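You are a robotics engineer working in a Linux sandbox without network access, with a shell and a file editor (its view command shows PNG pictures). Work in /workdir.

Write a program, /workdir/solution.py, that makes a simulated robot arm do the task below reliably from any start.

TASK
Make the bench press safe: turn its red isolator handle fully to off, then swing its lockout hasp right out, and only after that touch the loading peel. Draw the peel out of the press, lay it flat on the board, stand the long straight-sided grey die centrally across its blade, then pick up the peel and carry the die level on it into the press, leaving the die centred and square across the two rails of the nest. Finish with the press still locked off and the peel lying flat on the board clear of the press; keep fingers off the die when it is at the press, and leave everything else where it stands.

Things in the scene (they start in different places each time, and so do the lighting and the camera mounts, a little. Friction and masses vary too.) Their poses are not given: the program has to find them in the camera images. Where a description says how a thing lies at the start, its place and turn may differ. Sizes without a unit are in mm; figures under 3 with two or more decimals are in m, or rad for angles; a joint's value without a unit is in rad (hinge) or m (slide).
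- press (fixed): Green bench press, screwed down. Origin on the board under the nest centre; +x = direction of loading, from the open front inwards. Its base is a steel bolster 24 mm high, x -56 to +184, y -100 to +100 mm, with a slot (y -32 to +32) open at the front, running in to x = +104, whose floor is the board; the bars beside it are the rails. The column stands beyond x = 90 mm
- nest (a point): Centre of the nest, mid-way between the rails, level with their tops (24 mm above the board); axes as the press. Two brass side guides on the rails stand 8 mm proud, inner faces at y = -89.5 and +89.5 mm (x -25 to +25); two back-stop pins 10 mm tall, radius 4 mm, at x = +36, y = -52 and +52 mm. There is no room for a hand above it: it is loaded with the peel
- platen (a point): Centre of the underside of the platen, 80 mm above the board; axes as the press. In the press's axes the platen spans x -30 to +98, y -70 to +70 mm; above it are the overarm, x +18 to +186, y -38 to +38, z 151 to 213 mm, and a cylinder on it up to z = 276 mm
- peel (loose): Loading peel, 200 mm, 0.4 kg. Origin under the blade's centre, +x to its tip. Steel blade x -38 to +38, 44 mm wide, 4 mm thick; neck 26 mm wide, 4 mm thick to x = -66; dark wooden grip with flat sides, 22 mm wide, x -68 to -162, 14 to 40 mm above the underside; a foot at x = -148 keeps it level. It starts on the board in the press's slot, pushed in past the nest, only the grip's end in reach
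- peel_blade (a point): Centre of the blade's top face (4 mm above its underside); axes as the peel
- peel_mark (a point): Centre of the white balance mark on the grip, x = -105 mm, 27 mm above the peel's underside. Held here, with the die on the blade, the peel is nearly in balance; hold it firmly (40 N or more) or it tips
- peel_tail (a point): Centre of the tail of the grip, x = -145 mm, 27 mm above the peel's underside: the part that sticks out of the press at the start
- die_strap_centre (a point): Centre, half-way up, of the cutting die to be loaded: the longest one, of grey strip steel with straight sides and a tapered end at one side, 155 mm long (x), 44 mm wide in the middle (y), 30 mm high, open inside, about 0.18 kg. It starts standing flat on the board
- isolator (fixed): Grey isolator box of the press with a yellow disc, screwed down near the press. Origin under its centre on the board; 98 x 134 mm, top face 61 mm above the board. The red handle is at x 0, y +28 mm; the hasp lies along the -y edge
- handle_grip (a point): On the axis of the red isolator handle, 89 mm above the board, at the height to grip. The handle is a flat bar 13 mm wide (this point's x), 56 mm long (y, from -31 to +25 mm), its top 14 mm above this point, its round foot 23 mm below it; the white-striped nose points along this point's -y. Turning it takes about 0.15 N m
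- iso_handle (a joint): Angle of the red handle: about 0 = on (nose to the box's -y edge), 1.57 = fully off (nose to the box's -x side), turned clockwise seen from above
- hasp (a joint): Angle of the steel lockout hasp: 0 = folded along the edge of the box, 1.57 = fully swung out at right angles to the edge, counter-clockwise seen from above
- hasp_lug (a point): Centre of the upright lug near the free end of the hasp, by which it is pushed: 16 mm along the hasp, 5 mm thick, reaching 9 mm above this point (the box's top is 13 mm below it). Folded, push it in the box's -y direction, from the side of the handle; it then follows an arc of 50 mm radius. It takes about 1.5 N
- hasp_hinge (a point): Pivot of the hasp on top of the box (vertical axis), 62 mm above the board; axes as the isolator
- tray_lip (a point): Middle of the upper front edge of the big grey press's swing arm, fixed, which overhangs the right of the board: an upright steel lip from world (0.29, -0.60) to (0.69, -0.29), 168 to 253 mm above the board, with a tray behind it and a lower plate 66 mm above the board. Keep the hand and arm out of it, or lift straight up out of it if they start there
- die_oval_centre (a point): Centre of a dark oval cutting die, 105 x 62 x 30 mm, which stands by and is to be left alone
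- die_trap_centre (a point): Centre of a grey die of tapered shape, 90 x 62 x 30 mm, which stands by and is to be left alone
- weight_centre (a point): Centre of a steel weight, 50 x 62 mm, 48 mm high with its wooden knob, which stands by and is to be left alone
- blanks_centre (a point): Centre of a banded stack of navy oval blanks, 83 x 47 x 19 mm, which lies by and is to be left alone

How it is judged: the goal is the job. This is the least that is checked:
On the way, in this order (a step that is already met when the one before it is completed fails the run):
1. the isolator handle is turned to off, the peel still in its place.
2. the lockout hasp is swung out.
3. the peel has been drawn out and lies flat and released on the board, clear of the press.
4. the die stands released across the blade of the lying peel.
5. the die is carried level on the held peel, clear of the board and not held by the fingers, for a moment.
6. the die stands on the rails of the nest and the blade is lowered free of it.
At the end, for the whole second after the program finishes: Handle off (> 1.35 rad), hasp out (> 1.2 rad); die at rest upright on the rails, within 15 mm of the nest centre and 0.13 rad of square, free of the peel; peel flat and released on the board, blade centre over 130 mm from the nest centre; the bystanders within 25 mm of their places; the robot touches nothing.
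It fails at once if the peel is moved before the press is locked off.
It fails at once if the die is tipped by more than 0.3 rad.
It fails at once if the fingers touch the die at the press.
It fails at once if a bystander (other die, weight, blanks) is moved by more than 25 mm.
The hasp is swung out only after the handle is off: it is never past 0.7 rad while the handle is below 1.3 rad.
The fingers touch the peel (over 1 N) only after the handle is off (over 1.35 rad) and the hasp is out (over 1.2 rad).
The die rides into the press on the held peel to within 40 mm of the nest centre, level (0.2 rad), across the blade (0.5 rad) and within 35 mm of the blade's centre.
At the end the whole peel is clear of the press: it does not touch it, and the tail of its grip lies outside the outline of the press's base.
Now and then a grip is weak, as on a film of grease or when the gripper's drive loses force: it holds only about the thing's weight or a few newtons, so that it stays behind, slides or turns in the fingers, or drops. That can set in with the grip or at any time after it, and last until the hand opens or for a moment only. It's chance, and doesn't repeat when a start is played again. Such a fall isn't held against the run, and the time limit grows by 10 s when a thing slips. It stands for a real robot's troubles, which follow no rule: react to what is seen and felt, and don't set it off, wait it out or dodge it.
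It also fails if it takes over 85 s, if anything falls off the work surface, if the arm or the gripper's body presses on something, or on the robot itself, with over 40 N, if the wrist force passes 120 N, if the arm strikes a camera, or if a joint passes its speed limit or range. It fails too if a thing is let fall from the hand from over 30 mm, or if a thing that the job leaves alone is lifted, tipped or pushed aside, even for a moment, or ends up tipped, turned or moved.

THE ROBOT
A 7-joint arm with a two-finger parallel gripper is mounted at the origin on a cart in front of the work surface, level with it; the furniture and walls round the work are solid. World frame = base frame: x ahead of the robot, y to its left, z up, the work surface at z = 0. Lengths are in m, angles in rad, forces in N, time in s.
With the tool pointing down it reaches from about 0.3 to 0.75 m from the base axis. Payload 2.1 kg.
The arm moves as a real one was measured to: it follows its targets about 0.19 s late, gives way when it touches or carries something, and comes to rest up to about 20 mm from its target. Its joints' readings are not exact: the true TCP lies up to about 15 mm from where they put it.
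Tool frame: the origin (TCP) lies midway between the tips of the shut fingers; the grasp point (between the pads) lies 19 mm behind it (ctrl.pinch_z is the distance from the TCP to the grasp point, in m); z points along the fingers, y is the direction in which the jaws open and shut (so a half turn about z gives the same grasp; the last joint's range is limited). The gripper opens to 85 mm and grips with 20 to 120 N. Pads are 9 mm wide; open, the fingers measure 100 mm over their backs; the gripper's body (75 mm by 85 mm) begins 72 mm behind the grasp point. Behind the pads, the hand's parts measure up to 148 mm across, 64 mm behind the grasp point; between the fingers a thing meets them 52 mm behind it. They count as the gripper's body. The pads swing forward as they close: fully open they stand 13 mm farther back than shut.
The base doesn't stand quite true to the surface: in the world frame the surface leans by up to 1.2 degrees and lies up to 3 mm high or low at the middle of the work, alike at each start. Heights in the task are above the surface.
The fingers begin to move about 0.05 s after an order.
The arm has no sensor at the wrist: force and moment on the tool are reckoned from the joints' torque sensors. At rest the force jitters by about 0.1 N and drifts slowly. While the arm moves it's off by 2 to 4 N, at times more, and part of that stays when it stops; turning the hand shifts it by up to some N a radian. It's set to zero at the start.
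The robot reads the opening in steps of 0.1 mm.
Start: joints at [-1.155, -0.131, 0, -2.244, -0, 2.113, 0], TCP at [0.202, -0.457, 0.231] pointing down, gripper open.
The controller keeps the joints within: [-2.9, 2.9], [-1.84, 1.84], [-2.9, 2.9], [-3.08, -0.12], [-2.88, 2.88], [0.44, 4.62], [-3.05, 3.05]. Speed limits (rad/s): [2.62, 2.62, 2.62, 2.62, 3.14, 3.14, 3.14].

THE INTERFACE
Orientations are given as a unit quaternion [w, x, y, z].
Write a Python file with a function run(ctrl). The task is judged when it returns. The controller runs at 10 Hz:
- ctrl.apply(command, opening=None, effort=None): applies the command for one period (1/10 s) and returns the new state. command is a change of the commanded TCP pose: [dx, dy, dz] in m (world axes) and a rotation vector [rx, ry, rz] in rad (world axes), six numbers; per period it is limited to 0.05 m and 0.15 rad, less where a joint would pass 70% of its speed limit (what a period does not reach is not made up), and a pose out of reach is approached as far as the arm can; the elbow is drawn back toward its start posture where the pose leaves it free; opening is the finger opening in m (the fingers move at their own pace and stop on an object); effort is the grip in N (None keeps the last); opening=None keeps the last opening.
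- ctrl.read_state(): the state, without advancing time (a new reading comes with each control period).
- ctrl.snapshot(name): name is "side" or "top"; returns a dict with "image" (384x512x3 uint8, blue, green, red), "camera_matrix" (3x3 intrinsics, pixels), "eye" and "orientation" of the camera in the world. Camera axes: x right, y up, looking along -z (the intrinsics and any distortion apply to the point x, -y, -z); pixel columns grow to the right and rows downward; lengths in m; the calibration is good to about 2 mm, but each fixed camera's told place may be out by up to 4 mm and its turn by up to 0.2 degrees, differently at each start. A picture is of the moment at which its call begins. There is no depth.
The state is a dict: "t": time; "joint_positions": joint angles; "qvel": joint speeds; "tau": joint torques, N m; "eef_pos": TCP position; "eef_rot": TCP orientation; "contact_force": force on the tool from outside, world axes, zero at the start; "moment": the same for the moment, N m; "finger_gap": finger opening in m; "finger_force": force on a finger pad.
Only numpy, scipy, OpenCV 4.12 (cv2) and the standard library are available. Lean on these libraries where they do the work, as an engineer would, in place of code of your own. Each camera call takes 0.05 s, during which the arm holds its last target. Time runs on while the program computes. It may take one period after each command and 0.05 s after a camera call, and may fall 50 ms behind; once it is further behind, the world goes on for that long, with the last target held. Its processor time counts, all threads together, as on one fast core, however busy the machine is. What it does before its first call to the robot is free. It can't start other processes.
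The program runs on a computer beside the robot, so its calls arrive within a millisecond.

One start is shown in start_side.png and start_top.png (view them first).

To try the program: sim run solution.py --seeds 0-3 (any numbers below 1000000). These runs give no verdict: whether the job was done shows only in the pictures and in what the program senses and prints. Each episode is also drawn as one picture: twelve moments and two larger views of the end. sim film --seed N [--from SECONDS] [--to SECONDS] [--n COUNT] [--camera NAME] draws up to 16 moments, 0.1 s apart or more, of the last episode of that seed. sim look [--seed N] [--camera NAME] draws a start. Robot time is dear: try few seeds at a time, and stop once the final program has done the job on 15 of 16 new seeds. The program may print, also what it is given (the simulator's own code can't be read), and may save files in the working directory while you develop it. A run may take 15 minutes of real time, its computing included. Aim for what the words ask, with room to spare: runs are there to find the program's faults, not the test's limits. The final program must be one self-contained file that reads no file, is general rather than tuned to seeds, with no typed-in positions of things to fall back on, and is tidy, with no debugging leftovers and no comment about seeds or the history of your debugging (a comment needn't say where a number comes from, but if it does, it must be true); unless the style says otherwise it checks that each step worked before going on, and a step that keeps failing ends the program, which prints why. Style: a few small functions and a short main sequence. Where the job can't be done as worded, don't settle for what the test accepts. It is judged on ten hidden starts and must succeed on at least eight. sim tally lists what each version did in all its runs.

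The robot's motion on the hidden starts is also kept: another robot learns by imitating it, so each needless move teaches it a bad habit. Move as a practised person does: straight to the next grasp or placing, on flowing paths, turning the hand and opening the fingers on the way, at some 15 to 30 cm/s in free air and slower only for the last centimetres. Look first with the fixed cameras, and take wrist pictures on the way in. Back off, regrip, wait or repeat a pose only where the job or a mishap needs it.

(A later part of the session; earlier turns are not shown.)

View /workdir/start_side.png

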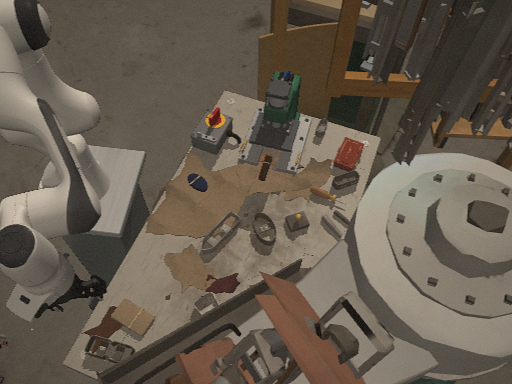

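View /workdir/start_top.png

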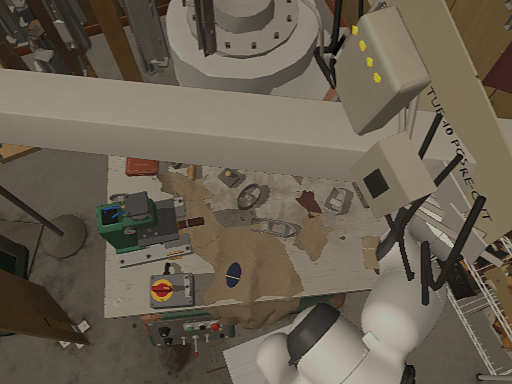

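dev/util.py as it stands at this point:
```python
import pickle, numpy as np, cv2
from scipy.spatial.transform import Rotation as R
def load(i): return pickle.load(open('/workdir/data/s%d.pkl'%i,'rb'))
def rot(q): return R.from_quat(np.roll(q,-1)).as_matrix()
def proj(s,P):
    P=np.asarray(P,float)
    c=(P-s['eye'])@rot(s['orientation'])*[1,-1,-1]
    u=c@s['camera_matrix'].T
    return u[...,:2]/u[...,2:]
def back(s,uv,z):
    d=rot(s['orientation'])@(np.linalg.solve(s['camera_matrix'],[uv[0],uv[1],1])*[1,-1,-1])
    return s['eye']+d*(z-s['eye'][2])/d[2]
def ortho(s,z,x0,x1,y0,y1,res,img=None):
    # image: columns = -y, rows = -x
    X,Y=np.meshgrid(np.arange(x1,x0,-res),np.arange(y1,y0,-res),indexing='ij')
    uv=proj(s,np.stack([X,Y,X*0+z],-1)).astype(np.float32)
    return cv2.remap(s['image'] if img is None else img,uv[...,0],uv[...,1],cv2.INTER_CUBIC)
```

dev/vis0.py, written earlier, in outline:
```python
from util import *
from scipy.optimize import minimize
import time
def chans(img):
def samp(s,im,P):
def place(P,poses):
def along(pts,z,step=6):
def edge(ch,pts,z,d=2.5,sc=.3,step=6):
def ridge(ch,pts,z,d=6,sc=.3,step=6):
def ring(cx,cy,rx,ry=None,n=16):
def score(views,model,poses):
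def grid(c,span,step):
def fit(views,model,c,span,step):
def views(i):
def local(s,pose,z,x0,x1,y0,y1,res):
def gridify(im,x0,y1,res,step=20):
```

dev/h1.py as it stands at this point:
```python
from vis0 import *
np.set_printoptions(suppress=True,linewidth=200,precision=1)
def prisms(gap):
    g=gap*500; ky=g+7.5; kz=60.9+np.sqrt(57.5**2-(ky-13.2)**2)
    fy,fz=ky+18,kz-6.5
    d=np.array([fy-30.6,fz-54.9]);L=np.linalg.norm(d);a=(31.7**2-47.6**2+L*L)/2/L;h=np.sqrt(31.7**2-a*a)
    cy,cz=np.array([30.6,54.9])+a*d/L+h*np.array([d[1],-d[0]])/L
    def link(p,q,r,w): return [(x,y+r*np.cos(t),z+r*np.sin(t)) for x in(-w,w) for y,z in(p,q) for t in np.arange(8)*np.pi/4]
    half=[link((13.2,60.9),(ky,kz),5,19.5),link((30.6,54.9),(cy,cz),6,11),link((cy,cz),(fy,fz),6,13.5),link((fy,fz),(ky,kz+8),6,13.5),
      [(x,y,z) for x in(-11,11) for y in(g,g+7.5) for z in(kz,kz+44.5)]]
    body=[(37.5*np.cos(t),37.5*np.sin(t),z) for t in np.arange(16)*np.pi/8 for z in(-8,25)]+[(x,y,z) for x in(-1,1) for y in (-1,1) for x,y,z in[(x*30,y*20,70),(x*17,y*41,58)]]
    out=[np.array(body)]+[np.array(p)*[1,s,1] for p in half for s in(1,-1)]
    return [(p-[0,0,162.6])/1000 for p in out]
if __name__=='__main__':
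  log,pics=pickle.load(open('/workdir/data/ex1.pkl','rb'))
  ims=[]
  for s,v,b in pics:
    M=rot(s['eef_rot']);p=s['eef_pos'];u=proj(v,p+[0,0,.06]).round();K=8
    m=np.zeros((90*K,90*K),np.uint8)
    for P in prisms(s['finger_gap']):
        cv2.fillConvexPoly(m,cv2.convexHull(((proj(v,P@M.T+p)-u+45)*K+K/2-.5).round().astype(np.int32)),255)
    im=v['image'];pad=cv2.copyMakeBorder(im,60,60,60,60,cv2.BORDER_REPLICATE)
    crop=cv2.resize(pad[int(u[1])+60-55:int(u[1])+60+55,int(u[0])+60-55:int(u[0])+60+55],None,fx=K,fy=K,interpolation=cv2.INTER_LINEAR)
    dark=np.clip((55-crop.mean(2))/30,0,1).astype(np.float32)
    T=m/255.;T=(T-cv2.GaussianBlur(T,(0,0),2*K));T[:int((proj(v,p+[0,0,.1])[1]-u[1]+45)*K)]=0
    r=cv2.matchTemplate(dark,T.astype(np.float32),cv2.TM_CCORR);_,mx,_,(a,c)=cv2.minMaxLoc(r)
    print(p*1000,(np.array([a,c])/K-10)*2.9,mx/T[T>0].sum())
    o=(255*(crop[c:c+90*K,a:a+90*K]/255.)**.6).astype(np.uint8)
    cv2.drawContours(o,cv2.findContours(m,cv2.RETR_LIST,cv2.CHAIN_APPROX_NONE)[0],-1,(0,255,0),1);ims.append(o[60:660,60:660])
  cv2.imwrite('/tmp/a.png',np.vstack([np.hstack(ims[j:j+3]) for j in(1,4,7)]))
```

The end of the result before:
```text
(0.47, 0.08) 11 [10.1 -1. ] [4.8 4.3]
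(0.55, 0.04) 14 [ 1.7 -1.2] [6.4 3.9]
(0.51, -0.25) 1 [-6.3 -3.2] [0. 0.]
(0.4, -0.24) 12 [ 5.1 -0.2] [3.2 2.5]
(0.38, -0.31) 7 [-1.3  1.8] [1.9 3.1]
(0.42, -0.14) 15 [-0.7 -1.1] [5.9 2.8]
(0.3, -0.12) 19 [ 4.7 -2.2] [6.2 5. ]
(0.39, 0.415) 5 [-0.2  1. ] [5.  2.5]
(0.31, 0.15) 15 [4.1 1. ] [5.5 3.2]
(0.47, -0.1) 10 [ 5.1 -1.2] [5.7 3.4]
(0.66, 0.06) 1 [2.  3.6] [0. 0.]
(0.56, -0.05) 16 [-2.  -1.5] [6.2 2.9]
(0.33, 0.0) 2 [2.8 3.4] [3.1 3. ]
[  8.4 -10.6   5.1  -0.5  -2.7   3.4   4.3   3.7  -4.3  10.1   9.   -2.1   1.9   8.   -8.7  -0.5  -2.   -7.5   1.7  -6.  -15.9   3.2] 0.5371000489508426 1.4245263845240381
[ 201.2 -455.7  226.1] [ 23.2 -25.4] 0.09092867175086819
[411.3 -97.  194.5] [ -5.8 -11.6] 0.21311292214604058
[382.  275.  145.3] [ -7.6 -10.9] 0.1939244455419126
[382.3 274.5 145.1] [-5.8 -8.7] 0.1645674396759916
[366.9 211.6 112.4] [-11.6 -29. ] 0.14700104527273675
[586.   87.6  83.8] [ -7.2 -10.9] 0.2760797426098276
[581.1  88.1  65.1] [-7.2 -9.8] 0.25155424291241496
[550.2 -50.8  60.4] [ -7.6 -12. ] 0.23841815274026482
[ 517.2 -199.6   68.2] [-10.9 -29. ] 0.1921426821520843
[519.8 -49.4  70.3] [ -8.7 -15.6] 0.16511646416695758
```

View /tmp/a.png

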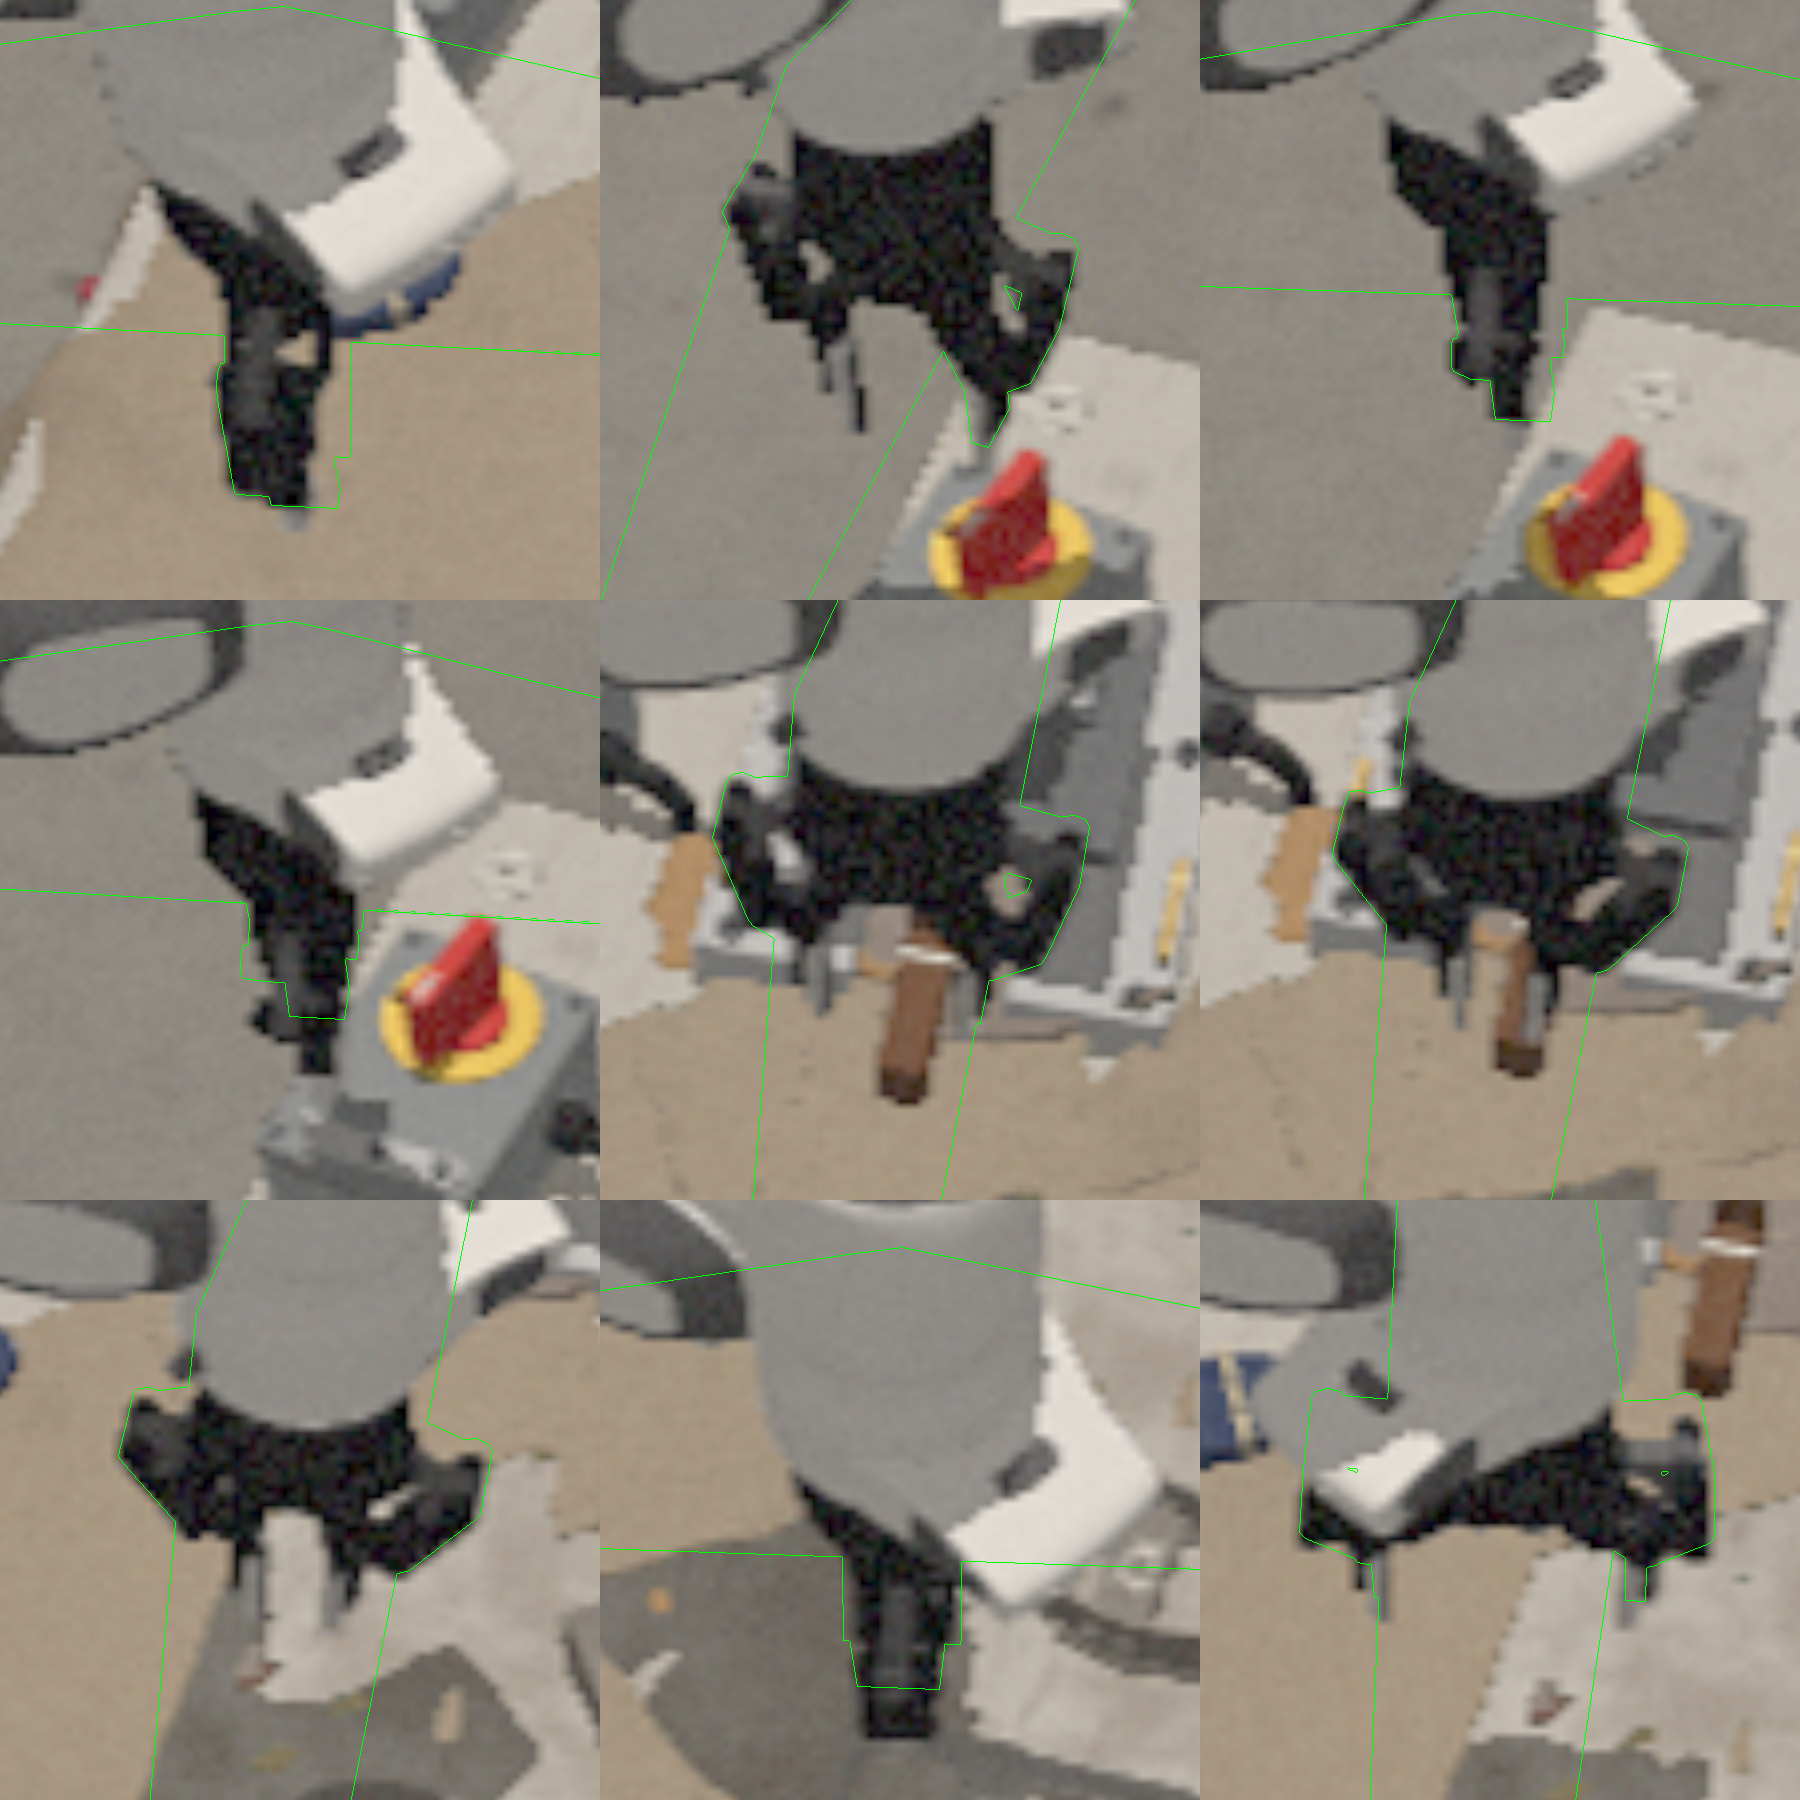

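```bash
cd /workdir/dev; python3 - <<'E'
s=open('h1.py').read()
s=s.replace("[(x,y,z) for x in(-1,1) for y in (-1,1) for x,y,z in[(x*30,y*20,70),(x*17,y*41,58)]]","[(a*x,b*y,z) for a in(-1,1) for b in (-1,1) for x,y,z in[(19,15,71),(17,38,60)]]")
s=s.replace("for x in(-11,11) for y in(g,g+7.5)","for x in(-4.5,4.5) for y in(g,g+7.5)")
s=s.replace("    o=(255","""    fl=np.array([(44*np.cos(t),44*np.sin(t),z-162.6) for t in np.arange(32)*np.pi/16 for z in(-4,-50)]+[(r*.707-w*.707,r*.707+w*.707,z-162.6) for r in(0,95) for w in(-32,32) for z in(-10,-50)])/1000
    for f in(fl[:64],fl[64:]): cv2.polylines(m,[cv2.convexHull(((proj(v,f@M.T+p)-u+45)*K+K/2-.5).round().astype(np.int32))],True,255)
    o=(255""")
open('h1.py','w').write(s)
E
python3 h1.py; cat > a2.py <<'E'
from util import *
np.set_printoptions(suppress=True,linewidth=200,precision=3)
log,pics=pickle.load(open('/workdir/data/ex1.pkl','rb'))
C=np.array([c for c,s in log]);P=np.array([[*s['eef_pos'],np.arctan2(*rot(s['eef_rot'])[1::-1,0])] for c,s in log])
dC=np.diff(C,axis=0);dP=np.diff(P,axis=0)
for ax in range(4):
    A=np.stack([dC[6-j:len(dC)-j,ax] for j in range(6)],1);w=np.linalg.lstsq(A,dP[6:,ax],rcond=None)[0];print(ax,w,w.sum(),w@np.arange(6)/w.sum())
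    A=np.c_[dP[5:-1,ax],dC[6:,ax],dC[5:-1,ax]];w=np.linalg.lstsq(A,dP[6:,ax],rcond=None)[0];print('  ',w,(A@w-dP[6:,ax]).std())
print([round(s['t'],3) for c,s in log[28:38]])
E
python3 a2.py
```

View /tmp/a.png

```text
[ 201.2 -455.7  226.1] [  0.7 -19.2] 0.34463840581009575
[411.3 -97.  194.5] [ -5.4 -11.6] 0.38697835418134674
[382.  275.  145.3] [ -7.2 -10.9] 0.5040556741001834
[382.3 274.5 145.1] [-11.6  -9.1] 0.48200482509919246
[366.9 211.6 112.4] [-12.7  -8.3] 0.44973559989899226
[586.   87.6  83.8] [ -7.6 -10.2] 0.4631571656610898
[581.1  88.1  65.1] [-7.2 -9.4] 0.4843241422676699
[550.2 -50.8  60.4] [ -7.6 -12. ] 0.5224583522205549
[ 517.2 -199.6   68.2] [ -8.3 -10.2] 0.46793302987639074
[519.8 -49.4  70.3] [-10.9 -12.7] 0.462140638827828
0 [ 0.268 -0.503  1.252 -0.931  1.709 -0.831] 0.9635154206077186 1.959555091803144
   [0.632 0.091 0.293] 0.0004885745410179564
1 [-0.019  0.242  0.612  0.058  0.334 -0.233] 0.9941392769826195 1.8215809156161136
   [ 0.387 -0.209  0.828] 0.00046990871628298247
2 [-0.201  0.548  0.178  0.376  0.288 -0.216] 0.971398459066826 2.162900405386988
   [ 0.625 -0.156  0.566] 0.00040431145368191574
3 [ 0.014  0.305  0.399  0.459 -0.428  0.24 ] 0.9890796810332012 1.9892827570974008
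   [ 0.467 -0.072  0.601] 0.0012421431245862376
[3.0, 3.1, 3.2, 3.3, 3.5, 3.6, 3.7, 3.8, 3.9, 4.0]
```

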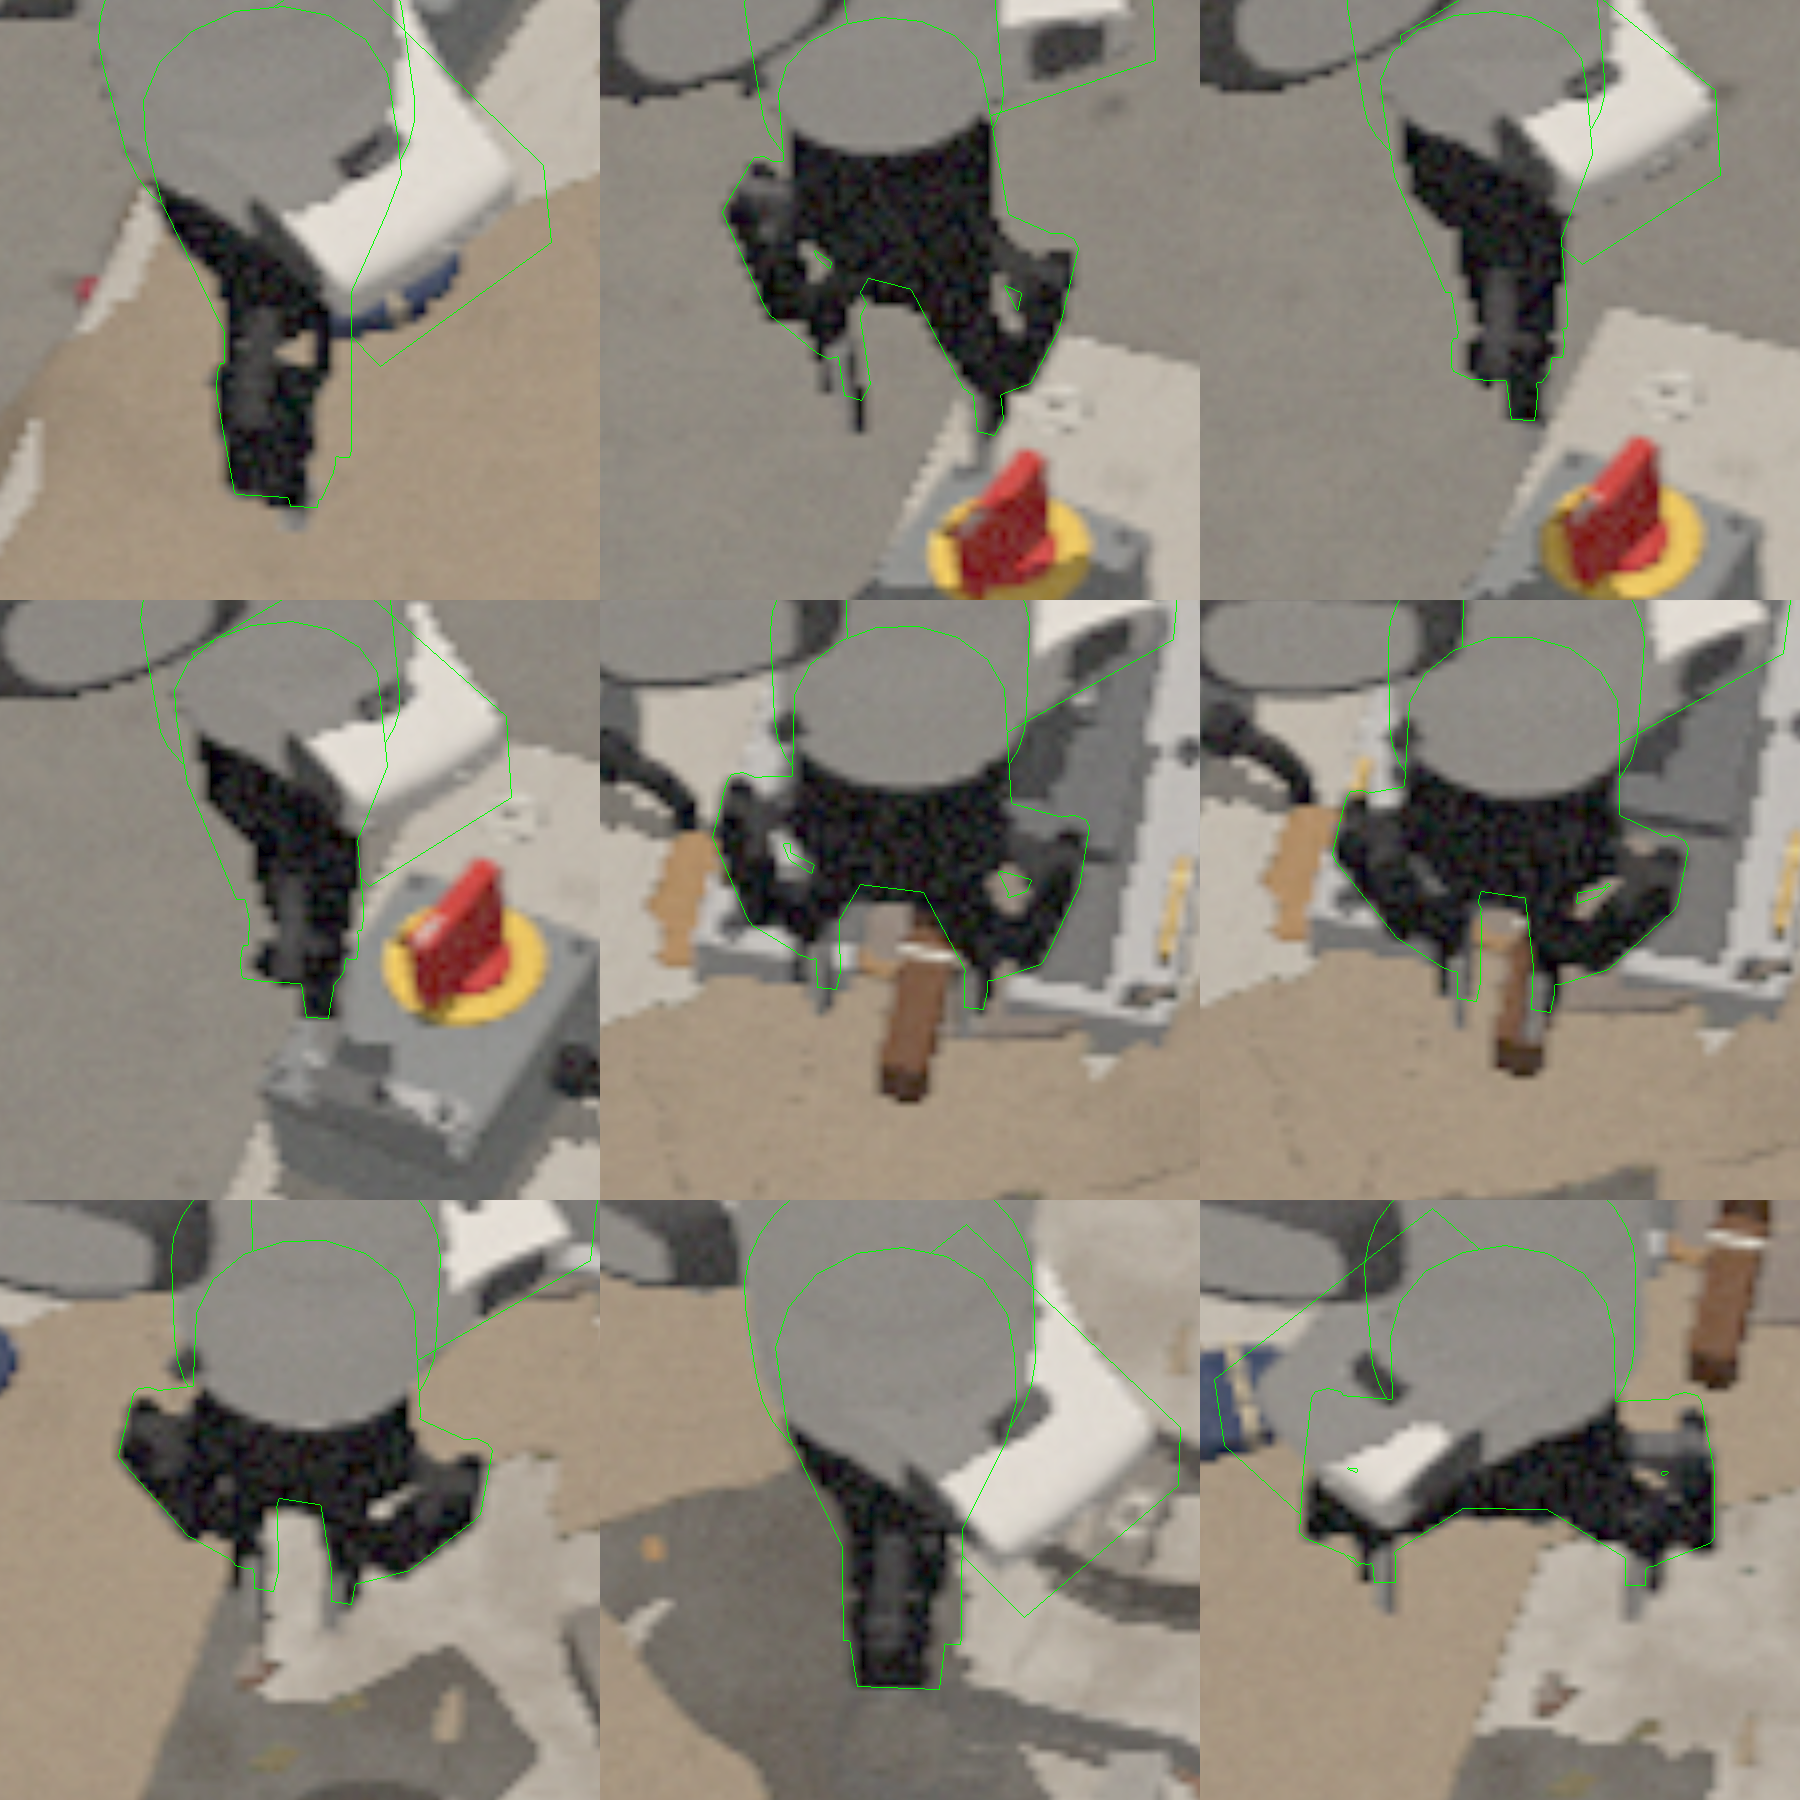

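```bash
cd /workdir/dev; cat > h2.py <<'E'
from vis0 import *
from scipy.optimize import least_squares
np.set_printoptions(suppress=True,linewidth=200,precision=1)
log,pics=pickle.load(open('/workdir/data/ex1.pkl','rb'))
def fk(q):
    T=np.eye(4)
    for a,d,al,t in zip([0,0,0,.0825,-.0825,0,.088,0],[.333,0,.316,0,.384,0,0,.107],np.array([0,-1,1,1,-1,1,1,0])*np.pi/2,[*q,0]):
        c,s,ca,sa=np.cos(t),np.sin(t),np.cos(al),np.sin(al)
        T=T@np.array([[c,-s,0,a],[s*ca,c*ca,-sa,-d*sa],[s*sa,c*sa,ca,d*ca],[0,0,0,1]])
    return T
s=pics[3][0];T=fk(s['joint_positions']);print((np.linalg.inv(T)@[*s['eef_pos'],1])*1000,T[:3,:3].T@rot(s['eef_rot']))
names='r1 w1 r2 w2 r3 w3 r4 w4 br bz px py pz qx qy qz fz fr pr pw pz2 ky kz bx by1 by2 bl'.split()
x0=np.array([5,17,5,8,5,11,5,11,37,25,17,15,73,15,38,60,-4,42,85,30,-15,0,8,4.5,5,10,30.])
def prisms(gap,x):
    r1,w1,r2,w2,r3,w3,r4,w4,br,bz,px,py,pz,qx,qy,qz,fz0,fr,pr,pw,pz2,ky2,kz2,bx,by1,by2,bl=x
    g=gap*500; ky=g+7.5; kz=60.9+np.sqrt(57.5**2-(ky-13.2)**2)
    fy,fz=ky+18,kz-6.5
    d=np.array([fy-30.6,fz-54.9]);L=np.linalg.norm(d);a=(31.7**2-47.6**2+L*L)/2/L;h=np.sqrt(31.7**2-a*a)
    cy,cz=np.array([30.6,54.9])+a*d/L+h*np.array([d[1],-d[0]])/L
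    def link(p,q,r,w): return [(x,y+r*np.cos(t),z+r*np.sin(t)) for x in(-w,w) for y,z in(p,q) for t in np.arange(8)*np.pi/4]
    half=[link((13.2,60.9),(ky,kz),r1,w1),link((30.6,54.9),(cy,cz),r2,w2),link((cy,cz),(fy,fz),r3,w3),link((fy,fz),(ky+ky2,kz+kz2),r4,w4),
      [(x,y,z) for x in(-bx,bx) for y in(g+by1,g+by2) for z in(kz,kz+bl)]]
    cyl=lambda r,zs:[(r*np.cos(t),r*np.sin(t),z) for t in np.arange(24)*np.pi/12 for z in zs]
    body=[cyl(br,(-8,bz)),[(a*x,b*y,z) for a in(-1,1) for b in (-1,1) for x,y,z in[(px,py,pz),(qx,qy,qz),(qx,qy,bz)]]]
    out=[np.array(b) for b in body]+[np.array(p)*[1,s,1] for p in half for s in(1,-1)]
    er=[np.array(cyl(fr,(fz0,-60))),np.array([(r*.707-w*.707,r*.707+w*.707,z) for r in(0,pr) for w in(-pw,pw) for z in(pz2,-50)])]
    tips=[np.array([(x,s*y,z) for x in(-4.5,4.5) for y in(g,g+7.5) for z in(kz+7,kz+44.5)]) for s in(1,-1)]
    return [[(p-[0,0,162.6])/1000 for p in o] for o in(out,er,tips)]
K=8;data=[]
for s,v,b in pics[1:]:
    u=proj(v,s['eef_pos']+[0,0,.06]).round();crop=v['image'][int(u[1])-40:int(u[1])+40,int(u[0])-40:int(u[0])+40]
    data.append((s,v,u,crop,np.clip((85-crop.mean(2))/45,0,1)))
def rend(j,x,o):
    s,v,u,crop,dark=data[j];M=rot(s['eef_rot']);m=np.zeros((80*K,80*K),np.uint8);ms=[]
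    for grp,val in zip(prisms(s['finger_gap'],x),(255,0,255)):
        if val and m.any(): ms.append(m);m=m*0
        for P in grp: cv2.fillConvexPoly(m,cv2.convexHull((((proj(v,P@M.T+s['eef_pos']+[o[0]/1000,o[1]/1000,0])-u+40)*K+K/2-.5)*16).round().astype(np.int32)),val,cv2.LINE_8,4)
    return ms[0],m
W=[]
for j in range(9):
    m=rend(j,x0,(-8,12))[0];W.append(cv2.dilate(cv2.resize(m,(80,80),interpolation=cv2.INTER_AREA),np.ones((5,5)))>0)
def res(z):
    r=[(cv2.GaussianBlur(cv2.resize(rend(j,z[18:],z[2*j:2*j+2])[0].astype(np.float32),(80,80),interpolation=cv2.INTER_AREA)/255,(0,0),.5)-data[j][4])[W[j]] for j in range(9)]
    return np.concatenate(r+[(z[18:]-x0)*.12])
def jac(z): return np.stack([(res(z+e)-res(z-e))/1.4 for e in np.eye(len(z))*.7],1)
z=least_squares(res,np.r_[[-8,12]*9,x0],jac,loss='soft_l1',f_scale=.3,max_nfev=15).x
print(z[:18].reshape(9,2));print(dict(zip(names,z[18:].round(1).tolist())))
ims=[]
for j in range(9):
    o=(255*(cv2.resize(data[j][3],None,fx=K,fy=K)/255.)**.6).astype(np.uint8)
    for m,c in zip(rend(j,z[18:],z[2*j:2*j+2]),((0,255,0),(0,0,255))): cv2.drawContours(o,cv2.findContours(m,cv2.RETR_LIST,cv2.CHAIN_APPROX_NONE)[0],-1,c,1)
    ims.append(o[40:600,40:600])
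cv2.imwrite('/tmp/a.png',np.vstack([np.hstack(ims[j:j+3]) for j in(0,3,6)]))
E
time python3 h2.py
```

View /tmp/a.png

```text
[  -0.    -0.   191.4 1000. ] [[ 1. -0. -0.]
 [-0.  1. -0.]
 [ 0.  0.  1.]]
[[ -9.5  10.7]
 [ -9.9  10.9]
 [-11.   12.2]
 [-11.9  12.2]
 [ -8.4   9. ]
 [ -8.2   8.6]
 [ -9.1   9.6]
 [ -9.    6.6]
 [-10.2   9.3]]
{'r1': 5.1, 'w1': 15.6, 'r2': 6.3, 'w2': 3.6, 'r3': 6.3, 'w3': 11.7, 'r4': 4.6, 'w4': 8.3, 'br': 36.6, 'bz': 29.6, 'px': 19.8, 'py': 14.6, 'pz': 74.8, 'qx': 11.5, 'qy': 38.9, 'qz': 57.7, 'fz': -20.4, 'fr': 43.0, 'pr': 84.6, 'pw': 25.3, 'pz2': -26.1, 'ky': 1.0, 'kz': -0.9, 'bx': 6.0, 'by1': 4.2, 'by2': 10.9, 'bl': 39.4}

real	0m10.022s
user	0m13.139s
sys	0m0.160s
```

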